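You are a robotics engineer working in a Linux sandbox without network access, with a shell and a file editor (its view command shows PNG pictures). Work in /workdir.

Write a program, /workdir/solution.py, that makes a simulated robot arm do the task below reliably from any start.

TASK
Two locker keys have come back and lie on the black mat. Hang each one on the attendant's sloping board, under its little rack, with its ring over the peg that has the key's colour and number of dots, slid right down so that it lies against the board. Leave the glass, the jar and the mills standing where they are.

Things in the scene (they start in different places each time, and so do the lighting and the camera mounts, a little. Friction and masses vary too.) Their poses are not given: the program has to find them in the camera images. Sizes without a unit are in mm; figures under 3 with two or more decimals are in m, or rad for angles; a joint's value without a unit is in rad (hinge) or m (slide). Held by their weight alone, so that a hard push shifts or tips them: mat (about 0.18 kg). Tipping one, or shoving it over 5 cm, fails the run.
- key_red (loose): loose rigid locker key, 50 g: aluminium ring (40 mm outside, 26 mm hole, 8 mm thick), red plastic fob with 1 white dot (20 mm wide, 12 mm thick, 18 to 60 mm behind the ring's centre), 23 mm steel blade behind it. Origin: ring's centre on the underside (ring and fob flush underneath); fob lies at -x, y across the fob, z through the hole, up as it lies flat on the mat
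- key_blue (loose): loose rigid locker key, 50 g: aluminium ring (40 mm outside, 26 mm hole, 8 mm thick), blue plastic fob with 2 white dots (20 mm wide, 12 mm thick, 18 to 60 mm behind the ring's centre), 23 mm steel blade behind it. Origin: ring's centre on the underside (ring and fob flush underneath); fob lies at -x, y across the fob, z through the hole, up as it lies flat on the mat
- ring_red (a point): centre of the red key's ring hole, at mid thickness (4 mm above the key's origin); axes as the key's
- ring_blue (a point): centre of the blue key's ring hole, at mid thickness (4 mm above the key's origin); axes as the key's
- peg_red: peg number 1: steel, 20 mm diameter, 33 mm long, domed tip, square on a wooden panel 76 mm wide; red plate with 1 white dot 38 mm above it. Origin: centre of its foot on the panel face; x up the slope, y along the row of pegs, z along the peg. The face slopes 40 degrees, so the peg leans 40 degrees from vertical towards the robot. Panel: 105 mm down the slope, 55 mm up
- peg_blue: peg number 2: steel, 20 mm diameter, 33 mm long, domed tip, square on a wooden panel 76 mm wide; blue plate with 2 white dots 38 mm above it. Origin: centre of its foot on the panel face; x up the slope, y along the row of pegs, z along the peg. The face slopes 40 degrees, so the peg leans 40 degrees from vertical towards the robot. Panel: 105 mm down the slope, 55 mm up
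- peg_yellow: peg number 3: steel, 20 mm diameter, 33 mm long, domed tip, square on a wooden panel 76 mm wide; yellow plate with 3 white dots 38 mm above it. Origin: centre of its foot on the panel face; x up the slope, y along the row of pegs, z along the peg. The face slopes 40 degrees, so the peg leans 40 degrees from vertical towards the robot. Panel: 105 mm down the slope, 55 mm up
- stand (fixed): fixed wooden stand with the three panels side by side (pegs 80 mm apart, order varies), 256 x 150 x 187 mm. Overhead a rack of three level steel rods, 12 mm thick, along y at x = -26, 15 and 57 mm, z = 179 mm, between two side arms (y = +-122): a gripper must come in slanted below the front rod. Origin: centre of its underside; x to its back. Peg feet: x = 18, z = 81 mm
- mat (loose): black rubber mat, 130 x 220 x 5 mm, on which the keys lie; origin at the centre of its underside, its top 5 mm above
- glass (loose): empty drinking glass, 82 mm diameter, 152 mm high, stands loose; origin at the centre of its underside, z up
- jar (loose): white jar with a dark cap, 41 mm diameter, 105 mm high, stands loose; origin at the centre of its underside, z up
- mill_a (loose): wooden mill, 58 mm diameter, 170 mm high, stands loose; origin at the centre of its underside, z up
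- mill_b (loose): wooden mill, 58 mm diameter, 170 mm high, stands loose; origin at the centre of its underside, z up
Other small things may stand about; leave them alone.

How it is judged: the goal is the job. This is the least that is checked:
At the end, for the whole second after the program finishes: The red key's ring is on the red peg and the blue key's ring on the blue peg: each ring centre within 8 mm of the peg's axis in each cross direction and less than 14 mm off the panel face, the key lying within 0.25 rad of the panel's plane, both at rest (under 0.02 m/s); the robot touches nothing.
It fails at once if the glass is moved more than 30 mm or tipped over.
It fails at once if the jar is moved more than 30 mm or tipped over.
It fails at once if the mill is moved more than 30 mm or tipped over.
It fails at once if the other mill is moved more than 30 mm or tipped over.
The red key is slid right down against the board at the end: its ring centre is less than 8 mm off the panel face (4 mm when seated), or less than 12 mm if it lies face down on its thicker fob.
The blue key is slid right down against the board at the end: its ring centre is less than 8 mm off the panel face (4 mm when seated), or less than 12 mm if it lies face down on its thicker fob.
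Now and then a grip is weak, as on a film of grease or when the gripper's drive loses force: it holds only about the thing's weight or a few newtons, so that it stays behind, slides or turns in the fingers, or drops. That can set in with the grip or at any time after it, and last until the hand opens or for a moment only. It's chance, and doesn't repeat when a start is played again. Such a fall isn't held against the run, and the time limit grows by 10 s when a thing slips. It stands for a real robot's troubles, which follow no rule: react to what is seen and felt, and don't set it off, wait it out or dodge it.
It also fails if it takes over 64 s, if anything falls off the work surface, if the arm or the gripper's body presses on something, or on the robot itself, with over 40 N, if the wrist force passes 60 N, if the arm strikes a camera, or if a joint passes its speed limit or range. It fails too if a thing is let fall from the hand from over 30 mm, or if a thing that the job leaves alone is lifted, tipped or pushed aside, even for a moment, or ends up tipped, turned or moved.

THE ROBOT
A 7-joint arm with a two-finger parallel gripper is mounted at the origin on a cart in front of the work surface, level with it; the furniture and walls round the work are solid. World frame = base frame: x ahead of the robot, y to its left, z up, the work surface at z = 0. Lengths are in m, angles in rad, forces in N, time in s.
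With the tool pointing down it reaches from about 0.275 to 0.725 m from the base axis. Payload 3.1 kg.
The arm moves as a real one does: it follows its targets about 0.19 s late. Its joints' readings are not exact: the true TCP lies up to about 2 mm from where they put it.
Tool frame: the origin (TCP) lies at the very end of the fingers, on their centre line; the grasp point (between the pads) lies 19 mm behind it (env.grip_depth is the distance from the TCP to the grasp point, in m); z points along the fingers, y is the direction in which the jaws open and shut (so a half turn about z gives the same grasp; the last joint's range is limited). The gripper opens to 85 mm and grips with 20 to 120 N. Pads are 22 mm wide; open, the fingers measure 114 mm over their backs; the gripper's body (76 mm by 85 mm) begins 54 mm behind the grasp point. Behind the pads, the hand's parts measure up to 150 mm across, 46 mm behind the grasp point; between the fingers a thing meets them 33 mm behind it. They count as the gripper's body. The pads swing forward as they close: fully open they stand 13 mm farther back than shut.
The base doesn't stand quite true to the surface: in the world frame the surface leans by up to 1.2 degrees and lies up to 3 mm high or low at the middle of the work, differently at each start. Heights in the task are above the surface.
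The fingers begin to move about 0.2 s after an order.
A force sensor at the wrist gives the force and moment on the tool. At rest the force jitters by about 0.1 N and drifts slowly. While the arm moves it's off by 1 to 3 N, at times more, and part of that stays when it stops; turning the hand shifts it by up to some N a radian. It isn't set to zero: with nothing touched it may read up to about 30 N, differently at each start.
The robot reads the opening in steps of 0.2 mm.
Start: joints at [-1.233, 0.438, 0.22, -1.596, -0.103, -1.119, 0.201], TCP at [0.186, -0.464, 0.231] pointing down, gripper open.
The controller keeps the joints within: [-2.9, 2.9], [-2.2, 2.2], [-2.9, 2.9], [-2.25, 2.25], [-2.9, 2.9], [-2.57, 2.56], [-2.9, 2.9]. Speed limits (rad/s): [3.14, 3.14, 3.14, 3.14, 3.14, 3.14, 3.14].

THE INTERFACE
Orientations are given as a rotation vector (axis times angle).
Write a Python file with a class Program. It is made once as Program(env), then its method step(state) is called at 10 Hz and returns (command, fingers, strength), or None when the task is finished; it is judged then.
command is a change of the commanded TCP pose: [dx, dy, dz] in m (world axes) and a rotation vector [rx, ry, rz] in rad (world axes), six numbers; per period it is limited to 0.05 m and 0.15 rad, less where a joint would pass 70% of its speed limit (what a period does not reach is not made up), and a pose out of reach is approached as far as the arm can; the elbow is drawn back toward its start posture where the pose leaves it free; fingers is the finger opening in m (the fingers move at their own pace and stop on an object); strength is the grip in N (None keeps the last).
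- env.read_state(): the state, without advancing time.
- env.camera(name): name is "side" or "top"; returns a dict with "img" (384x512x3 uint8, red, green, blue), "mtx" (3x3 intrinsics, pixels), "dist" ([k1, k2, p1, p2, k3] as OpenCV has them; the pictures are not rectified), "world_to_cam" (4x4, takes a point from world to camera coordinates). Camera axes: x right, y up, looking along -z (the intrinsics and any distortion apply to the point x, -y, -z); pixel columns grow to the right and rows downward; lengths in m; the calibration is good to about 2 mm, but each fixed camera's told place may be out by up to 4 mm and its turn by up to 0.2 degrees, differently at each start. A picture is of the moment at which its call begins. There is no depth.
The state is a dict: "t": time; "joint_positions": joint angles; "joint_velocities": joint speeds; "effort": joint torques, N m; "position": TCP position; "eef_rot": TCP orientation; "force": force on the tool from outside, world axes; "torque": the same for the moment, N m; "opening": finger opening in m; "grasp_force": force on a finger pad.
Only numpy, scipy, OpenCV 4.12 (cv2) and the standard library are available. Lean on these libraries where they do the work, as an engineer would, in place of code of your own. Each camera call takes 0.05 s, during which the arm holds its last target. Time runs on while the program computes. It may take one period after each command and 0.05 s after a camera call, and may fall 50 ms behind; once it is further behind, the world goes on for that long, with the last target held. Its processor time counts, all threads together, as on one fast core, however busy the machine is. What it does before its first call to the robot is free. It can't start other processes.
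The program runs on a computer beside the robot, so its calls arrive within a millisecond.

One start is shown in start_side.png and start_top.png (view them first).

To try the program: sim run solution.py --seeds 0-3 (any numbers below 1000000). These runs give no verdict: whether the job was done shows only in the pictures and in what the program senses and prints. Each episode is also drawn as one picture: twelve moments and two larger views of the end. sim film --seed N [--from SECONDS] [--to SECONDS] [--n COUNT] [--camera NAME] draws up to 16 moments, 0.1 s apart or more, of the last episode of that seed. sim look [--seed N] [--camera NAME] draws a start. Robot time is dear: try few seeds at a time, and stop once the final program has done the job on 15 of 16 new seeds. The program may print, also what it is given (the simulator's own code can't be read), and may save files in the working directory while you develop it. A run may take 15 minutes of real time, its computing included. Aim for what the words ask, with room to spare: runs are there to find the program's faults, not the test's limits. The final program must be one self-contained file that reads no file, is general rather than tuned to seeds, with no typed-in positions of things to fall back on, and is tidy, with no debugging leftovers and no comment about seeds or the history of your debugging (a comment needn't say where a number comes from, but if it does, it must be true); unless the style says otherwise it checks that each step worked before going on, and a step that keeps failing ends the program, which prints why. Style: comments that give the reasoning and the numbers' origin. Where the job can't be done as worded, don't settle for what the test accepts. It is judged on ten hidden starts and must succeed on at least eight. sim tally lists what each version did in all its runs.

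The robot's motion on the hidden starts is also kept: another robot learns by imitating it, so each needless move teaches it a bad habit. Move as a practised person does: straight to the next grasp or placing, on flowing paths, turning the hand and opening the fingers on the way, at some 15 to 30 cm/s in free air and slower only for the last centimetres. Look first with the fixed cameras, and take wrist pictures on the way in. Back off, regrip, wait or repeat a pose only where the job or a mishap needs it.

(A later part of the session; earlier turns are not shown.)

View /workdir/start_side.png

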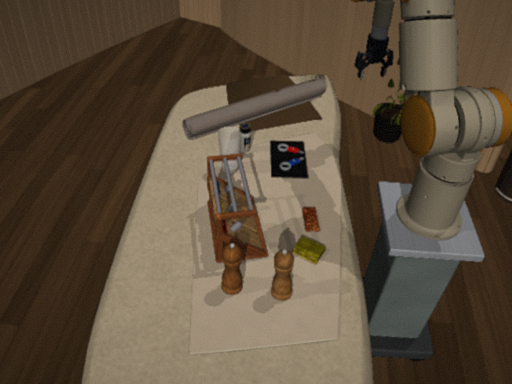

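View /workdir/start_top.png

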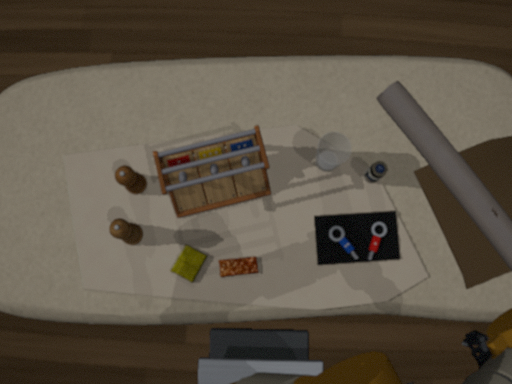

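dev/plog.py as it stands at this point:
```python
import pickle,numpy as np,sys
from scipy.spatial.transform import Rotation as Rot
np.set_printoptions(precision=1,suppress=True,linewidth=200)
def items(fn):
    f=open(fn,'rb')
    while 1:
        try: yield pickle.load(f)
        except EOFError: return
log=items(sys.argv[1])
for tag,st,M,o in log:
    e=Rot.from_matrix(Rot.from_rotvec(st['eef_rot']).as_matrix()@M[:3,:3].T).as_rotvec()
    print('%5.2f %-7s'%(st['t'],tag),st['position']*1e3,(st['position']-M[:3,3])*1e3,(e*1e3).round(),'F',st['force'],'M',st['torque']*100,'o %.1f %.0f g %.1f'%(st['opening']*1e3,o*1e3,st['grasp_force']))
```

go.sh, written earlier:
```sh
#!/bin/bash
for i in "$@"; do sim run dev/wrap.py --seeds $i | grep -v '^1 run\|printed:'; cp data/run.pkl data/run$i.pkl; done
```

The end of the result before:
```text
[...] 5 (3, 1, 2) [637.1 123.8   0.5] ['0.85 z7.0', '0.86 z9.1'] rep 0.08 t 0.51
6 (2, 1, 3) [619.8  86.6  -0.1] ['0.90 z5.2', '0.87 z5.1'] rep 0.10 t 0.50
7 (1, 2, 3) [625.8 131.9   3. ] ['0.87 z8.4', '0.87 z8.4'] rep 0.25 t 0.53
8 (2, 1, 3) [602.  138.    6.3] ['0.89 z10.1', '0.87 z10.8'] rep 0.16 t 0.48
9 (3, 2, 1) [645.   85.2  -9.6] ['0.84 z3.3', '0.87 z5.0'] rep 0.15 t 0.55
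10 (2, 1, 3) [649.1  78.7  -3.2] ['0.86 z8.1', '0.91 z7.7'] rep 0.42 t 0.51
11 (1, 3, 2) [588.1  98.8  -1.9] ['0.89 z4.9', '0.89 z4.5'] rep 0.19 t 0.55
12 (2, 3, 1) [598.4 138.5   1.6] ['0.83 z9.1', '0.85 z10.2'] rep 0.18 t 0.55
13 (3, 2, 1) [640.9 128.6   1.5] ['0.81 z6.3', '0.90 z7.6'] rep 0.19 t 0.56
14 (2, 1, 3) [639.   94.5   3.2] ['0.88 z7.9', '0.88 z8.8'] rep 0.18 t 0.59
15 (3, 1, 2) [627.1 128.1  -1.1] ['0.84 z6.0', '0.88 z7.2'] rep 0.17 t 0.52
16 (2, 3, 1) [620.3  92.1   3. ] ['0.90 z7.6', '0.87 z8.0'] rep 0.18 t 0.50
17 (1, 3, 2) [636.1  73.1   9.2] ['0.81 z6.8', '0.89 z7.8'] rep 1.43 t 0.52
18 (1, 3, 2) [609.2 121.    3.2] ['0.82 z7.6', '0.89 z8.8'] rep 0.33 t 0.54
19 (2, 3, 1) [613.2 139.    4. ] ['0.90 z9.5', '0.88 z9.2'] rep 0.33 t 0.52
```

```bash
cd /workdir; dev/go.sh 0 3; cat > dev/plog.py <<'EOF'
import pickle,numpy as np,sys
np.set_printoptions(precision=1,suppress=True,linewidth=200)
def items(fn):
    f=open(fn,'rb')
    while 1:
        try: yield pickle.load(f)
        except EOFError: return
if __name__=='__main__':
  a,b=(float(x) for x in sys.argv[2:4]); last=None
  for it in items(f'data/run{sys.argv[1]}.pkl'):
    if it[0]!='st': continue
    _,tag,st,M,o=it
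    v=0 if last is None else np.linalg.norm(st['position']-last['position'])/(st['t']-last['t']); last=st
    if a<=st['t']<=b: print('%5.2f %-26s'%(st['t'],tag),st['position']*1e3,(st['position']-M[:3,3])*1e3,'v%3.0f'%(v*1e3),'F',st['force'],'o %.1f g %.0f q4 %.2f'%(st['opening']*1e3,st['grasp_force'],st['joint_positions'][3]))
EOF
```

```text
seed 0: ran (21.85 s, 0.55 s of it while the program computed)
  peaks (forces smoothed over 0.04 s; joint_speed as a share of its limit): {'wrist_N': 37.18, 'joint_speed': 0.38}
    3.5 feel left 15.9 shift [0.  0.  2.8]
    6.8 grip [ 1.6 -0.8  1.6] [-0.    0.07  0.  ] m=0.78 cpu 0.05 | ring in peg [-36.2   1.4  48.7] [ 0.    0.07 -0.  ]
    8.8 feel left 7.5 shift [0.1 0.8 7.7]
    8.8 grip [ 0.5 -0.2 -0.7] [-0.    0.02 -0.  ] m=0.76 cpu 0.05 | ring in peg [ 1.  -0.2  4.5] [-0.    0.02 -0.  ]
    9.9 hangs [-2.8  0.3  0.9] [ 0.    0.   -0.01] m=0.81 fd 0
    13.2 feel left 6.9 shift [0.1 0.8 7.7]
    16.6 grip [1.3 0.3 3.1] [-0.    0.09 -0.  ] m=0.74 cpu 0.05 | ring in peg [-36.1   0.   49.4] [ 0.    0.18 -0.  ]
    18.9 feel left 6.0 shift [0.  0.5 8.5]
    18.9 grip [ 0.2 -0.4 -2.2] [-0.    0.02  0.  ] m=0.75 cpu 0.03 | ring in peg [ 0.5 -0.4  2.1] [ 0.    0.06 -0.  ]
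    20.1 hangs [-3.2  0.2 -0.3] [0.   0.   0.01] m=0.80 fd 0
seed 0 drawn, picture: /workdir/pics/film_25_0.png
seed 3: ran (15.32 s, 0.53 s of it while the program computed)
  peaks (forces smoothed over 0.04 s; joint_speed as a share of its limit): {'wrist_N': 19.41, 'joint_speed': 0.31}
    4.2 feel left 6.8 shift [ 0.   0.  -0.1]
    7.2 grip [-5.1 -4.2  1.3] [-0.    0.03  0.  ] m=0.71 cpu 0.05 | ring in peg [-41.8  -4.4  48.9] [-0.    0.16 -0.  ]
    blue key, attempt 1: it sits too crooked in the fingers to go under the rack
    10.0 feel left 1.9 shift [-0.7  4.2 -4.3]
    Giving up: the blue key is nowhere to be seen.
seed 3 drawn, picture: /workdir/pics/film_26_3.png
```

```bash
cd /workdir; python3 dev/plog.py 0 0 22
```

View /workdir/pics/film_25_0.png

View /workdir/pics/film_26_3.png

```text
 0.00 pick/travel                [ 185.4 -460.   225.8] [-4.5 -0.  -2.5] v  0 F [  3.2   6.  -10. ] o 85.4 g 0 q4 -1.60
 0.75 pick/travel                [ 185.4 -460.1  225.8] [-12.4  -8.    3. ] v  0 F [ 3.   5.8 -9.9] o 85.4 g 0 q4 -1.60
 0.85 pick/travel                [ 185.7 -460.1  225.4] [-23.8 -20.   10.7] v  6 F [ 2.4  4.8 -9.5] o 85.4 g 0 q4 -1.60
 0.95 pick/travel                [ 190.8 -456.1  223.1] [-34.4 -31.8  19.2] v 69 F [  2.    4.9 -10. ] o 73.1 g 0 q4 -1.62
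 1.05 pick/travel                [ 200.8 -447.5  218.3] [-40.  -39.1  25.4] v140 F [ 2.4  5.5 -9.5] o 59.1 g 0 q4 -1.65
 1.15 pick/travel                [ 214.  -434.9  210.3] [-42.4 -42.4  28.2] v199 F [ 3.1  5.7 -9.9] o 44.8 g 0 q4 -1.69
 1.25 pick/travel                [ 228.8 -420.   200.3] [-43.4 -43.4  29.1] v233 F [ 2.4  5.8 -9.8] o 44.1 g 0 q4 -1.73
 1.35 pick/travel                [ 244.1 -404.4  189.8] [-43.7 -43.7  29.4] v243 F [  2.3   6.6 -11.2] o 44.1 g 0 q4 -1.77
 1.45 pick/travel                [ 259.7 -389.   180.1] [-43.7 -44.3  30.6] v240 F [  2.5   5.1 -10.3] o 44.1 g 0 q4 -1.80
 1.55 pick/travel                [ 275.8 -374.1  171.5] [-43.3 -45.2  32.8] v236 F [ 2.4  6.5 -9.5] o 44.1 g 0 q4 -1.84
 1.65 pick/travel                [ 291.6 -358.5  161.2] [-43.1 -45.6  33.4] v245 F [ 2.8  6.6 -9.5] o 44.1 g 0 q4 -1.86
 1.75 pick/travel                [ 307.2 -342.7  150.2] [-43.2 -45.6  33.3] v248 F [  2.4   6.6 -10.4] o 44.1 g 0 q4 -1.89
 1.85 pick/travel                [ 322.9 -327.   139.4] [-43.2 -45.8  33.3] v247 F [  3.1   5.7 -10.4] o 44.1 g 0 q4 -1.91
 1.95 pick/travel                [ 338.6 -311.2  128.6] [-43.1 -45.9  33.4] v248 F [  3.5   5.9 -10.5] o 44.1 g 0 q4 -1.93
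 2.05 pick/travel                [ 354.3 -295.3  117.7] [-43.1 -46.   33.4] v248 F [ 3.4  5.9 -9.8] o 44.1 g 0 q4 -1.94
 2.15 pick/travel                [ 370.  -279.5  106.8] [-43.1 -46.   33.4] v248 F [  1.8   6.4 -10.4] o 44.1 g 0 q4 -1.94
 2.25 pick/travel                [ 385.7 -263.7   96. ] [-43.  -46.1  33.4] v248 F [ 2.6  5.7 -9.4] o 44.1 g 0 q4 -1.95
 2.35 pick/move                  [ 400.6 -247.3   84.8] [-39.9 -41.7  33.3] v248 F [  2.6   5.6 -10.3] o 44.1 g 0 q4 -1.95
 2.45 pick/move                  [ 413.5 -230.2   72.8] [-34.8 -32.6  32.9] v245 F [  1.7   6.8 -10.5] o 44.1 g 0 q4 -1.95
 2.55 pick/move                  [ 427.8 -215.9   61.9] [-24.4 -22.4  33.7] v230 F [  2.6   5.9 -10. ] o 44.1 g 0 q4 -1.94
 2.65 pick/feel                  [ 439.5 -204.    50.6] [-12.7 -10.5  31.8] v202 F [ 2.5  5.8 -9.9] o 44.1 g 0 q4 -1.93
 2.75 pick/feel                  [ 448.2 -195.7   38.7] [-4.  -2.3 26.5] v169 F [  3.4   7.  -10.6] o 44.1 g 0 q4 -1.92
 2.85 pick/feel                  [ 450.5 -193.8   27.4] [-1.7 -0.5 19.2] v116 F [  2.6   5.2 -10. ] o 44.1 g 0 q4 -1.91
 2.95 pick/feel                  [ 450.9 -193.6   18.6] [-1.3 -0.2 11.4] v 89 F [ 2.5  5.7 -9.9] o 44.1 g 0 q4 -1.90
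 3.05 pick/feel                  [ 451.5 -193.7   12.6] [-0.7 -0.3  6.7] v 59 F [  2.6   5.4 -10.1] o 44.1 g 0 q4 -1.90
 3.15 pick/feel                  [ 452.3 -194.4    9.6] [ 0.1 -1.   4.8] v 32 F [  2.5   5.3 -10.4] o 44.1 g 0 q4 -1.89
 3.25 pick/feel                  [ 452.6 -194.     7.9] [ 0.4 -0.7  4.3] v 18 F [ 2.3  5.5 -9.8] o 44.1 g 0 q4 -1.89
 3.35 pick/feel                  [ 452.7 -193.8    6.6] [ 0.5 -0.5  4.1] v 14 F [ 2.1  5.4 -9.8] o 44.1 g 0 q4 -1.88
 3.45 pick/feel                  [ 452.7 -193.6    5.2] [ 0.5 -0.3  3.9] v 14 F [ 2.   5.7 -9.8] o 44.1 g 0 q4 -1.88
 3.55 pick/wait                  [ 452.7 -193.5    3.9] [-0.   0.  -4.8] v 13 F [1.8 6.9 2.2] o 44.1 g 7 q4 -1.88
 3.65 pick/fingers_at_rest       [ 452.7 -193.5    3.8] [ 0.   0.  -4.9] v  1 F [-1.7  9.6 11. ] o 44.1 g 11 q4 -1.87
 3.75 pick/fingers_at_rest       [ 452.7 -193.5    3.9] [ 0.   0.1 -4.8] v  1 F [-1.2  5.  -3.4] o 44.1 g 3 q4 -1.87
 3.85 pick/fingers_at_rest       [ 452.8 -192.6    4.2] [ 0.1  0.9 -4.5] v  9 F [  2.4   5.5 -10.1] o 44.1 g 0 q4 -1.87
 3.95 pick/fingers_at_rest       [ 452.6 -192.7    5.8] [-0.1  0.9 -2.9] v 16 F [  1.9   5.5 -10.1] o 30.8 g 0 q4 -1.86
 4.05 pick/fingers_at_rest       [ 452.9 -193.     7.3] [ 0.2  0.6 -1.4] v 15 F [  2.6   5.8 -10.5] o 18.5 g 51 q4 -1.86
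 4.15 pick/move                  [ 452.8 -193.1    8. ] [ 0.2  0.4 -3.5] v  7 F [  2.1   5.9 -10.6] o 18.5 g 51 q4 -1.86
 4.25 pick/move                  [ 452.9 -193.3    8.5] [ 0.2  0.3 -8.6] v  6 F [  2.5   5.7 -10.6] o 18.5 g 51 q4 -1.85
 4.35 pick/move                  [ 452.5 -193.2    9.8] [ -0.2   0.5 -15.7] v 14 F [  2.1   5.4 -11.5] o 18.5 g 51 q4 -1.85
 4.45 pick/move                  [ 452.5 -193.3   13.7] [ -0.1   0.5 -23.2] v 38 F [  2.5   5.8 -11.4] o 18.5 g 51 q4 -1.85
 4.55 bring_to_peg/travel        [ 452.5 -193.7   20.3] [ -1.6  -5.8 -25.1] v 66 F [  2.8   6.2 -11.4] o 18.5 g 51 q4 -1.85
 4.65 bring_to_peg/travel        [ 452.4 -194.4   29.6] [ -4.7 -18.6 -21.7] v 93 F [  2.5   5.5 -11. ] o 18.5 g 51 q4 -1.84
 4.75 bring_to_peg/travel        [ 455.  -193.5   39.7] [ -6.5 -35.9 -14.8] v105 F [  1.1   3.8 -10.3] o 18.5 g 51 q4 -1.84
 4.85 bring_to_peg/travel        [ 458.3 -184.1   47.8] [ -9.1 -50.7  -7.3] v129 F [  2.1   4.6 -10.6] o 18.5 g 51 q4 -1.86
 4.95 bring_to_peg/travel        [ 460.7 -169.5   52.1] [-12.5 -60.3  -3.5] v154 F [  2.4   5.  -10.4] o 18.5 g 51 q4 -1.89
 5.05 bring_to_peg/travel        [ 465.4 -150.3   54.8] [-13.7 -65.4  -1.4] v199 F [  2.2   4.8 -10.8] o 18.5 g 51 q4 -1.93
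 5.15 bring_to_peg/travel        [ 471.  -127.3   56. ] [-14.  -66.5  -0.8] v238 F [  0.7   5.  -11.5] o 18.5 g 51 q4 -1.97
 5.25 bring_to_peg/travel        [ 476.6 -103.2   56.6] [-14.3 -66.7  -0.7] v247 F [  2.2   4.  -10.2] o 18.5 g 51 q4 -2.01
 5.35 bring_to_peg/travel        [482.4 -78.8  57.2] [-14.3 -66.5  -0.6] v251 F [  2.4   5.6 -10.5] o 18.5 g 51 q4 -2.04
 5.45 bring_to_peg/travel        [490.1 -54.4  60.7] [-12.5 -66.3   2.3] v258 F [ 2.3  5.6 -9.6] o 18.5 g 51 q4 -2.07
 5.55 bring_to_peg/travel        [496.1 -29.5  61.7] [-12.3 -65.7   2.7] v256 F [ 2.2  6.1 -9.5] o 18.5 g 51 q4 -2.09
 5.65 bring_to_peg/travel        [501.5  -4.5  61.7] [-12.8 -64.9   2.2] v256 F [  1.7   5.6 -10.3] o 18.5 g 51 q4 -2.10
 5.75 bring_to_peg/travel        [506.9  20.3  61.8] [-13.3 -64.3   1.8] v254 F [  3.3   5.2 -10.2] o 18.5 g 51 q4 -2.10
 5.85 bring_to_peg/travel        [508.8  43.8  60.5] [-17.3 -65.1  -0. ] v236 F [  1.6   5.1 -11.4] o 18.5 g 51 q4 -2.10
 5.95 bring_to_peg/travel        [514.2  67.8  60.7] [-17.7 -65.3  -0.4] v246 F [  3.4   5.6 -10.2] o 18.5 g 51 q4 -2.08
 6.05 bring_to_peg/move          [520.2  92.   61. ] [-18.3 -59.1  -1.5] v249 F [  2.5   5.8 -10.6] o 18.5 g 51 q4 -2.06
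 6.15 bring_to_peg/move          [525.6 115.9  61. ] [-20.  -46.9  -3.8] v245 F [  2.    6.2 -10.4] o 18.5 g 51 q4 -2.02
 6.25 bring_to_peg/move          [531.  137.8  61.2] [-22.3 -30.4  -6.7] v226 F [  1.6   6.  -10.8] o 18.5 g 51 q4 -1.98
 6.35 bring_to_peg/wait          [537.4 155.   62.7] [-22.2 -12.6  -8.2] v184 F [  1.6   6.  -10.7] o 18.5 g 51 q4 -1.95
 6.45 bring_to_peg/wait          [545.9 166.7  66.4] [-17.8  -0.4  -6.6] v150 F [  2.6   6.9 -10.9] o 18.5 g 51 q4 -1.91
 6.55 bring_to_peg/wait          [552.9 170.5  69.2] [-13.    3.5  -4.8] v 84 F [  1.8   6.2 -11.2] o 18.5 g 51 q4 -1.89
 6.65 bring_to_peg/wait          [559.1 168.3  72.2] [-6.8  1.4 -1.7] v 72 F [  3.1   4.9 -10.9] o 18.5 g 51 q4 -1.87
 6.75 thread/move                [562.6 169.6  73.7] [-5.2  2.8 -1.2] v 41 F [  2.6   6.1 -10.7] o 18.5 g 51 q4 -1.86
 6.95 thread/move                [565.1 168.1  74.1] [-6.5  1.6 -2.8] v 15 F [  2.2   5.8 -10.7] o 18.5 g 51 q4 -1.86
 7.05 thread/move                [566.2 167.4  74.4] [-11.    1.3  -5.4] v 14 F [  2.3   5.6 -10.8] o 18.5 g 51 q4 -1.86
 7.15 thread/move                [568.1 166.6  75. ] [-16.7   1.1  -8.8] v 21 F [  2.3   6.  -10.5] o 18.5 g 51 q4 -1.85
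 7.25 thread/feel                [572.6 166.1  77.3] [-18.5   1.   -8.8] v 51 F [  2.1   5.9 -11.6] o 18.5 g 51 q4 -1.85
 7.35 thread/feel                [579.2 165.8  80.8] [-16.8   1.1  -5.8] v 75 F [  2.9   5.8 -10.5] o 18.5 g 51 q4 -1.84
 7.45 thread/feel                [585.9 165.4  83.8] [-13.8   1.   -1.7] v 74 F [  2.5   6.1 -10.9] o 18.5 g 51 q4 -1.83
 7.55 thread/feel                [591.7 165.   85.4] [-10.4   0.8   2.8] v 60 F [  2.8   6.1 -10.8] o 18.5 g 51 q4 -1.82
 7.65 thread/feel                [596.3 164.7  85.6] [-8.1  0.6  5.8] v 46 F [  2.4   5.6 -10.8] o 18.5 g 51 q4 -1.82
 7.75 thread/feel                [600.1 163.8  84.7] [-6.8 -0.   7.8] v 39 F [  2.3   6.  -10.9] o 18.5 g 51 q4 -1.81
 7.85 thread/feel                [603.5 162.2  83.6] [-5.7 -1.4  9.5] v 39 F [  2.9   5.6 -10.5] o 18.5 g 51 q4 -1.80
 7.95 thread/feel                [605.8 162.4  80.6] [-5.8 -1.   9.3] v 38 F [  2.1   6.  -10.7] o 18.5 g 51 q4 -1.80
 8.05 thread/feel                [607.9 163.1  77.1] [-6.1 -0.1  8.7] v 41 F [  2.6   6.2 -11.2] o 18.5 g 51 q4 -1.79
 8.15 thread/feel                [610.2 163.2  74.1] [-5.8  0.1  8. ] v 38 F [  2.2   5.6 -10.8] o 18.5 g 51 q4 -1.79
 8.25 thread/feel                [612.5 163.1  71.1] [-5.   0.1  6.9] v 37 F [  2.4   5.4 -10.7] o 18.5 g 51 q4 -1.78
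 8.35 thread/feel                [614.6 163.   68.4] [-4.   0.2  5.5] v 35 F [  2.2   5.3 -10.6] o 18.5 g 51 q4 -1.77
 8.45 thread/feel                [616.4 162.9  66.1] [-2.9  0.1  4.1] v 29 F [  2.3   5.8 -10.7] o 18.5 g 51 q4 -1.77
 8.55 thread/feel                [617.8 162.9  64.4] [-2.2  0.1  3.2] v 22 F [  2.5   5.8 -11. ] o 18.5 g 51 q4 -1.76
 8.65 thread/feel                [618.9 162.8  63.2] [-1.8  0.1  2.9] v 16 F [  2.5   5.3 -11. ] o 18.5 g 51 q4 -1.76
 8.75 thread/feel                [619.6 162.8  62.3] [-1.8  0.2  2.8] v 12 F [  2.7   5.9 -10.9] o 18.5 g 51 q4 -1.76
 8.85 let_go/release             [620.2 162.8  61.8] [ 0.3 -0.  -0.4] v  7 F [-9.   7.5  1.2] o 18.5 g 53 q4 -1.76
 9.05 let_go/release             [620.9 162.7  61.4] [ 1.  -0.  -0.8] v  4 F [-22.4  10.6  15.8] o 18.5 g 56 q4 -1.76
 9.15 let_go/release             [620.9 162.8  61.4] [ 1.   0.  -0.8] v  1 F [-20.7   9.5  13.8] o 18.5 g 55 q4 -1.76
 9.25 let_go/move                [620.7 161.8  60.5] [ 2.8 -1.1 -4. ] v 13 F [  0.8   3.9 -10.9] o 31.8 g 0 q4 -1.76
 9.35 let_go/move                [620.9 163.   60.8] [ 7.  -0.3 -8.6] v 12 F [  2.3   5.7 -10.8] o 43.8 g 0 q4 -1.76
 9.45 let_go/move                [620.9 162.5  61.2] [ 14.   -1.4 -12. ] v  6 F [  3.    5.9 -10.5] o 44.1 g 0 q4 -1.76
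 9.55 let_go/move                [618.2 162.3  64.8] [ 21.4  -2.6 -11.1] v 45 F [  3.    5.7 -10.7] o 44.1 g 0 q4 -1.77
 9.65 let_go/move                [612.9 162.8  70. ] [27.3 -3.2 -5.2] v 75 F [ 3.6  5.2 -9.8] o 44.1 g 0 q4 -1.78
 9.75 let_go/wait                [603.3 163.6  72.5] [26.7 -3.3  0.4] v100 F [  2.3   5.1 -10.5] o 44.1 g 0 q4 -1.80
 9.85 let_go/wait                [593.9 165.7  74.7] [23.4 -1.8  4.6] v 98 F [ 2.7  5.9 -9.5] o 44.1 g 0 q4 -1.83
 9.95 pick/travel                [584.4 166.3  74.7] [18.5  4.5  5.9] v 95 F [  1.9   5.9 -11.1] o 44.1 g 0 q4 -1.86
10.15 pick/travel                [573.5 168.8  73.6] [10.7 19.3  5.3] v 56 F [  2.8   6.6 -10.4] o 44.1 g 0 q4 -1.89
10.25 pick/travel                [569.  166.5  70.2] [11.  35.2  2.7] v 61 F [ 2.1  6.1 -9.7] o 44.1 g 0 q4 -1.90
10.35 pick/travel                [563.2 159.6  65.8] [11.4 52.6 -0.7] v101 F [  2.2   6.  -11.2] o 44.1 g 0 q4 -1.93
10.45 pick/travel                [559.8 145.1  65.7] [14.3 62.5  0.3] v149 F [  2.4   7.2 -10.7] o 44.1 g 0 q4 -1.96
10.55 pick/travel                [555.1 125.   65. ] [15.8 66.8  0.6] v206 F [ 2.9  6.  -9.9] o 44.1 g 0 q4 -2.00
10.65 pick/travel                [550.8 101.9  65.4] [17.8 68.   2. ] v236 F [ 3.1  5.4 -9.5] o 44.1 g 0 q4 -2.04
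10.75 pick/travel                [545.2  77.8  64.7] [18.5 68.3  2.4] v247 F [ 2.2  4.7 -9.5] o 44.1 g 0 q4 -2.08
10.85 pick/travel                [538.9  53.6  63.6] [18.5 68.5  2.3] v250 F [  2.    5.  -10.9] o 44.1 g 0 q4 -2.11
10.95 pick/travel                [532.5  29.6  62.4] [18.4 68.8  2.2] v249 F [  3.4   5.2 -10.3] o 44.1 g 0 q4 -2.13
11.05 pick/travel                [526.1   5.7  61.2] [18.2 69.2  2. ] v248 F [  3.6   6.1 -10.2] o 44.1 g 0 q4 -2.14
11.15 pick/travel                [519.8 -18.3  60.1] [18.1 69.6  1.9] v248 F [  1.8   5.9 -10.7] o 44.1 g 0 q4 -2.15
11.25 pick/travel                [513.2 -42.3  58.8] [17.8 70.   1.7] v249 F [ 3.1  6.4 -9.5] o 44.1 g 0 q4 -2.15
11.35 pick/travel                [503.2 -66.4  56.2] [14.1 70.2  0.2] v263 F [  1.2   5.5 -10.1] o 44.1 g 0 q4 -2.15
11.45 pick/travel                [496.7 -90.4  55. ] [13.9 70.6  0. ] v249 F [  2.4   5.3 -11.2] o 44.1 g 0 q4 -2.14
11.55 pick/travel                [ 490.9 -114.7   54.2] [14.4 70.7  0.2] v250 F [  2.1   5.7 -10.4] o 44.1 g 0 q4 -2.11
11.65 pick/travel                [ 484.7 -139.1   53.2] [14.4 70.6  0.2] v252 F [ 2.9  5.6 -9.2] o 44.1 g 0 q4 -2.08
11.75 pick/travel                [ 479.  -163.9   53.5] [15.  70.2  1.5] v254 F [  2.3   5.  -10.5] o 44.1 g 0 q4 -2.04
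11.85 pick/travel                [ 474.6 -189.    55. ] [16.9 69.4  4.1] v256 F [ 2.1  5.2 -9.3] o 44.1 g 0 q4 -2.00
11.95 pick/move                  [ 468.3 -213.3   54. ] [15.2 63.3  6.5] v251 F [  3.8   5.2 -10.4] o 44.1 g 0 q4 -1.94
12.05 pick/move                  [ 462.1 -237.4   52.6] [12.2 51.4 10.8] v249 F [  2.3   5.8 -10.8] o 44.1 g 0 q4 -1.88
12.15 pick/move                  [ 456.9 -259.3   50.6] [ 8.6 35.5 16.7] v226 F [  3.3   5.  -10. ] o 44.1 g 0 q4 -1.82
12.25 pick/move                  [ 452.5 -276.    46.5] [ 4.2 18.7 23. ] v177 F [ 2.3  5.9 -9.7] o 44.1 g 0 q4 -1.78
12.35 pick/feel                  [ 449.9 -286.4   40.3] [ 1.6  8.2 24.8] v124 F [ 2.2  5.2 -9.8] o 44.1 g 0 q4 -1.74
12.45 pick/feel                  [ 450.2 -289.5   31.5] [ 1.9  5.1 21.8] v 93 F [ 2.5  6.1 -9.5] o 44.1 g 0 q4 -1.73
12.55 pick/feel                  [ 445.4 -293.1   22.3] [-2.9  1.5 15.9] v110 F [ 1.4  5.8 -9.7] o 44.1 g 0 q4 -1.72
12.65 pick/feel                  [ 445.4 -295.    15. ] [-2.9 -0.5  9.7] v 75 F [  2.4   5.6 -10. ] o 44.1 g 0 q4 -1.71
12.75 pick/feel                  [ 446.9 -294.6   10.1] [-1.4 -0.1  5.9] v 52 F [ 1.9  5.8 -9.7] o 44.1 g 0 q4 -1.71
12.85 pick/feel                  [ 447.8 -294.9    7.4] [-0.5 -0.4  4.3] v 28 F [ 2.1  5.7 -9.9] o 44.1 g 0 q4 -1.71
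12.95 pick/feel                  [ 448.4 -295.3    6.1] [ 0.  -0.8  4. ] v 15 F [ 2.3  5.3 -9.7] o 44.1 g 0 q4 -1.70
13.05 pick/feel                  [ 448.6 -294.9    4.7] [ 0.3 -0.4  3.8] v 14 F [ 2.5  5.6 -9.9] o 44.1 g 0 q4 -1.70
13.15 pick/feel                  [ 448.6 -294.8    3.5] [ 0.3 -0.3  3.6] v 13 F [  2.6   5.6 -10. ] o 44.1 g 0 q4 -1.70
13.25 pick/wait                  [ 448.6 -294.8    2.9] [-0.   0.  -4.8] v  6 F [0.6 9.  5. ] o 44.1 g 7 q4 -1.69
13.35 pick/fingers_at_rest       [ 448.6 -294.8    2.8] [ 0.   0.  -4.9] v  1 F [-1.8 10.8 14. ] o 44.1 g 12 q4 -1.69
13.45 pick/fingers_at_rest       [ 448.7 -294.8    2.9] [ 0.   0.1 -4.8] v  1 F [-2.8  8.3  5.6] o 44.1 g 8 q4 -1.69
13.55 pick/fingers_at_rest       [ 448.6 -294.7    3. ] [ 0.   0.1 -4.6] v  2 F [ 0.8  4.3 -7.1] o 44.1 g 1 q4 -1.69
13.65 pick/fingers_at_rest       [ 449.3 -295.5    4.4] [ 0.7 -0.7 -3.3] v 18 F [1.8 7.4 5.2] o 30.8 g 7 q4 -1.68
13.75 pick/fingers_at_rest       [ 449.9 -295.3    5.3] [ 1.2 -0.5 -2.4] v 11 F [ 1.3  5.4 -2.3] o 18.7 g 51 q4 -1.68
13.85 pick/move                  [ 449.8 -295.3    5.3] [ 1.2 -0.4 -5.2] v  0 F [ 2.1  4.8 -1.2] o 18.7 g 52 q4 -1.68
13.95 pick/move                  [ 449.8 -295.2    5.4] [  1.2  -0.3 -10.7] v  1 F [ 2.3  3.5 -7.9] o 18.7 g 49 q4 -1.68
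14.05 pick/move                  [ 448.3 -293.5    5.7] [ -0.4   1.4 -18.9] v 23 F [  1.9   6.4 -11.1] o 18.5 g 48 q4 -1.68
14.15 pick/move                  [ 447.9 -293.5   10.1] [ -0.8   1.6 -25.7] v 44 F [  2.2   6.4 -10.9] o 18.5 g 48 q4 -1.68
14.25 bring_to_peg/travel        [ 448.4 -294.4   18. ] [ -1.5  -5.3 -26.5] v 80 F [  2.6   5.6 -10.9] o 18.5 g 48 q4 -1.68
14.35 bring_to_peg/travel        [ 448.5 -295.2   28. ] [ -4.  -18.1 -22.6] v100 F [  2.6   5.8 -10.6] o 18.5 g 48 q4 -1.67
14.45 bring_to_peg/travel        [ 450.8 -295.3   38.7] [ -5.5 -36.3 -15.3] v110 F [  1.9   4.7 -10.6] o 18.5 g 48 q4 -1.67
14.55 bring_to_peg/travel        [ 452.9 -286.2   46.9] [ -8.4 -51.3  -8. ] v125 F [  2.3   5.  -10.2] o 18.5 g 48 q4 -1.69
14.65 bring_to_peg/travel        [ 455.6 -270.6   51.3] [-10.8 -59.8  -4.6] v164 F [  2.1   5.  -10.2] o 18.5 g 48 q4 -1.73
14.75 bring_to_peg/travel        [ 459.6 -251.6   54.3] [-11.9 -64.9  -2.5] v197 F [  2.1   4.8 -10.2] o 18.5 g 48 q4 -1.77
14.85 bring_to_peg/travel        [ 464.6 -228.6   56. ] [-12.  -66.1  -1.7] v235 F [  1.8   5.6 -11. ] o 18.5 g 48 q4 -1.82
14.95 bring_to_peg/travel        [ 469.6 -204.7   57.2] [-12.1 -66.3  -1.4] v244 F [  1.8   5.2 -10.6] o 18.5 g 48 q4 -1.87
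15.05 bring_to_peg/travel        [ 474.7 -180.7   58.2] [-12.1 -66.4  -1.3] v246 F [ 1.9  5.  -9.9] o 18.5 g 48 q4 -1.92
15.15 bring_to_peg/travel        [ 479.8 -156.5   59.2] [-12.  -66.4  -1.2] v247 F [  1.6   6.3 -10.6] o 18.5 g 48 q4 -1.96
15.25 bring_to_peg/travel        [ 484.9 -132.3   60.1] [-12.  -66.3  -1.2] v248 F [  2.5   6.1 -10.8] o 18.5 g 48 q4 -1.99
15.35 bring_to_peg/travel        [ 489.9 -108.    61. ] [-12.1 -66.1  -1.3] v248 F [  2.7   5.1 -11.4] o 18.5 g 48 q4 -2.02
15.45 bring_to_peg/travel        [496.  -83.8  63.9] [-11.1 -66.    0.7] v252 F [ 2.8  6.3 -9.9] o 18.5 g 48 q4 -2.05
15.55 bring_to_peg/travel        [502.2 -59.3  66.4] [-10.  -65.7   2.4] v254 F [  2.2   4.9 -10.9] o 18.5 g 48 q4 -2.06
15.65 bring_to_peg/travel        [507.  -34.6  67.1] [-10.3 -65.1   2.1] v251 F [  3.    4.5 -10.9] o 18.5 g 48 q4 -2.07
15.75 bring_to_peg/travel        [511.6 -10.   67.6] [-10.7 -64.7   1.7] v250 F [  3.9   5.4 -10.5] o 18.5 g 48 q4 -2.07
15.85 bring_to_peg/move          [512.8  13.7  66.7] [-15.5 -58.8  -0.6] v238 F [  1.9   5.8 -11.2] o 18.5 g 48 q4 -2.07
15.95 bring_to_peg/move          [517.1  37.7  67.1] [-18.2 -46.5  -2.2] v244 F [  2.3   6.2 -10.8] o 18.5 g 48 q4 -2.06
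16.05 bring_to_peg/move          [522.8  59.8  68.1] [-20.5 -29.8  -3.8] v228 F [  2.4   5.7 -10.6] o 18.5 g 48 q4 -2.04
16.15 bring_to_peg/wait          [528.7  76.7  69.5] [-21.3 -12.2  -4.7] v180 F [  2.8   6.4 -11.4] o 18.5 g 48 q4 -2.02
16.25 bring_to_peg/wait          [535.5  87.6  71.5] [-18.9  -0.9  -4.3] v130 F [  2.6   5.8 -10.7] o 18.5 g 48 q4 -2.01
16.35 bring_to_peg/wait          [542.9  91.9  73.9] [-13.7   3.6  -2.7] v 89 F [  2.4   6.1 -10.6] o 18.5 g 48 q4 -2.00
16.45 bring_to_peg/wait          [549.3  90.2  75.5] [-7.3  2.  -1. ] v 68 F [  2.3   5.5 -10.7] o 18.5 g 48 q4 -1.99
16.55 thread/move                [553.5  88.4  76.2] [-4.8  0.4 -0.9] v 46 F [  2.5   6.  -10.8] o 18.5 g 48 q4 -1.99
16.75 thread/move                [556.4  87.8  76.8] [-5.2  0.1 -1.6] v 15 F [  2.1   6.  -10.8] o 18.5 g 48 q4 -1.98
16.85 thread/move                [557.7  87.9  77.4] [-8.8  0.7 -3. ] v 14 F [  2.4   5.8 -10.5] o 18.5 g 48 q4 -1.98
16.95 thread/move                [560.1  87.9  78.3] [-13.    1.4  -4.7] v 26 F [  2.2   5.3 -11. ] o 18.5 g 48 q4 -1.98
17.05 thread/move                [564.1  87.7  79.7] [-15.6   1.9  -5.8] v 43 F [  2.5   5.6 -10.4] o 18.5 g 48 q4 -1.98
17.15 thread/feel                [569.7  87.4  81.9] [-15.5   2.1  -4.9] v 60 F [  2.1   6.2 -10.5] o 18.5 g 49 q4 -1.98
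17.25 thread/feel                [575.9  86.4  84.4] [-13.7   1.6  -2.3] v 68 F [  2.3   5.6 -10.6] o 18.5 g 49 q4 -1.98
17.35 thread/feel                [581.5  85.3  86.6] [-11.5   0.8   1.4] v 61 F [  2.6   5.6 -10.9] o 18.5 g 49 q4 -1.98
17.45 thread/feel                [585.3  86.   87. ] [-10.    1.7   4.6] v 39 F [  2.    5.5 -11. ] o 18.5 g 49 q4 -1.98
17.55 thread/feel                [589.1  86.9  85.9] [-8.6  2.8  6.2] v 40 F [  2.5   6.3 -11.3] o 18.5 g 49 q4 -1.98
17.65 thread/feel                [592.8  86.   84.3] [-7.2  2.1  7.5] v 41 F [  2.5   5.9 -11.1] o 18.5 g 49 q4 -1.98
17.75 thread/feel                [595.7  84.9  82. ] [-6.6  1.2  7.9] v 39 F [  2.3   5.9 -10.8] o 18.5 g 49 q4 -1.97
17.85 thread/feel                [598.2  84.2  79.3] [-6.4  0.7  8. ] v 38 F [  2.6   6.2 -11. ] o 18.5 g 49 q4 -1.96
17.95 thread/feel                [600.7  83.8  76.5] [-6.3  0.5  8. ] v 37 F [  2.5   6.3 -10.3] o 18.5 g 49 q4 -1.96
18.05 thread/feel                [603.   83.6  73.7] [-5.8  0.4  7.5] v 37 F [  2.5   5.9 -10.4] o 18.5 g 49 q4 -1.95
18.15 thread/feel                [605.4  83.4  71. ] [-5.   0.4  6.6] v 36 F [  2.3   5.8 -10.9] o 18.5 g 49 q4 -1.94
18.25 thread/feel                [607.5  83.2  68.3] [-4.   0.3  5.3] v 34 F [  2.1   5.4 -10.9] o 18.5 g 49 q4 -1.94
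18.35 thread/feel                [609.2  83.1  66.2] [-2.9  0.2  4. ] v 28 F [  2.6   5.6 -10.7] o 18.5 g 49 q4 -1.93
18.45 thread/feel                [610.7  83.   64.5] [-2.2  0.1  3.2] v 22 F [  2.4   5.7 -10.5] o 18.5 g 49 q4 -1.93
18.55 thread/feel                [611.7  82.9  63.3] [-1.9  0.1  2.8] v 16 F [  2.4   5.9 -10.4] o 18.5 g 49 q4 -1.92
18.65 thread/feel                [612.5  82.9  62.4] [-1.8  0.2  2.8] v 12 F [  2.4   6.  -11. ] o 18.5 g 49 q4 -1.92
18.75 thread/feel                [613.3  82.9  61.6] [-1.7  0.2  2.7] v 11 F [  2.4   5.7 -10.8] o 18.5 g 49 q4 -1.92
18.85 let_go/release             [614.   82.8  60.8] [ 0.3 -0.  -0.4] v 11 F [-2.3  7.2 -4.5] o 18.5 g 49 q4 -1.92
19.05 let_go/release             [614.4  82.7  60.5] [ 0.7 -0.1 -0.7] v  2 F [-20.8  11.1  17.2] o 18.7 g 58 q4 -1.92
19.15 let_go/release             [614.4  82.7  60.5] [ 0.7 -0.1 -0.6] v  0 F [-20.2  12.1  17.4] o 18.5 g 58 q4 -1.92
19.25 let_go/move                [614.3  80.3  59.9] [ 2.6 -2.7 -3.6] v 25 F [  1.4   4.3 -10.3] o 31.8 g 0 q4 -1.91
19.35 let_go/move                [614.   82.5  59.2] [ 6.3 -0.9 -9.1] v 23 F [  1.9   5.7 -11. ] o 43.8 g 0 q4 -1.91
19.45 let_go/move                [614.6  82.7  61.1] [ 13.5  -1.2 -11.7] v 20 F [  2.4   6.5 -10.5] o 44.1 g 0 q4 -1.91
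19.55 let_go/move                [612.6  81.7  64.9] [ 20.7  -3.1 -12. ] v 44 F [  3.1   4.9 -10.6] o 44.1 g 0 q4 -1.92
19.65 let_go/move                [606.3  82.7  68.6] [24.1 -3.1 -9.6] v 74 F [  2.6   6.4 -10.3] o 44.1 g 0 q4 -1.94
19.75 let_go/move                [599.   83.5  73.6] [27.1 -3.3 -3.2] v 89 F [  2.3   5.5 -10.2] o 44.1 g 0 q4 -1.95
19.85 let_go/wait                [590.1  85.1  76.9] [25.9 -2.5  1.2] v 96 F [  2.2   5.3 -10.5] o 44.1 g 0 q4 -1.96
19.95 let_go/wait                [580.5  86.5  77.6] [21.5 -1.6  2.6] v 97 F [  2.2   5.2 -10.1] o 44.1 g 0 q4 -1.97
20.05                            [571.9  87.5  77.3] [15.4 -0.9  2.7] v 87 F [  2.3   5.5 -10.6] o 44.1 g 0 q4 -1.97
20.25                            [561.3  88.   75.9] [ 4.9 -0.4  1.3] v 53 F [  2.5   5.8 -10.3] o 44.1 g 0 q4 -1.98
20.35                            [558.8  88.1  75.1] [ 2.3 -0.3  0.5] v 27 F [  2.3   5.6 -10.3] o 44.1 g 0 q4 -1.98
20.45                            [557.5  88.2  74.9] [ 1.  -0.2  0.3] v 13 F [  2.7   5.8 -10.3] o 44.1 g 0 q4 -1.98
20.55                            [557.   88.2  74.9] [ 0.5 -0.2  0.2] v  5 F [  2.8   5.7 -10.4] o 44.1 g 0 q4 -1.98
```

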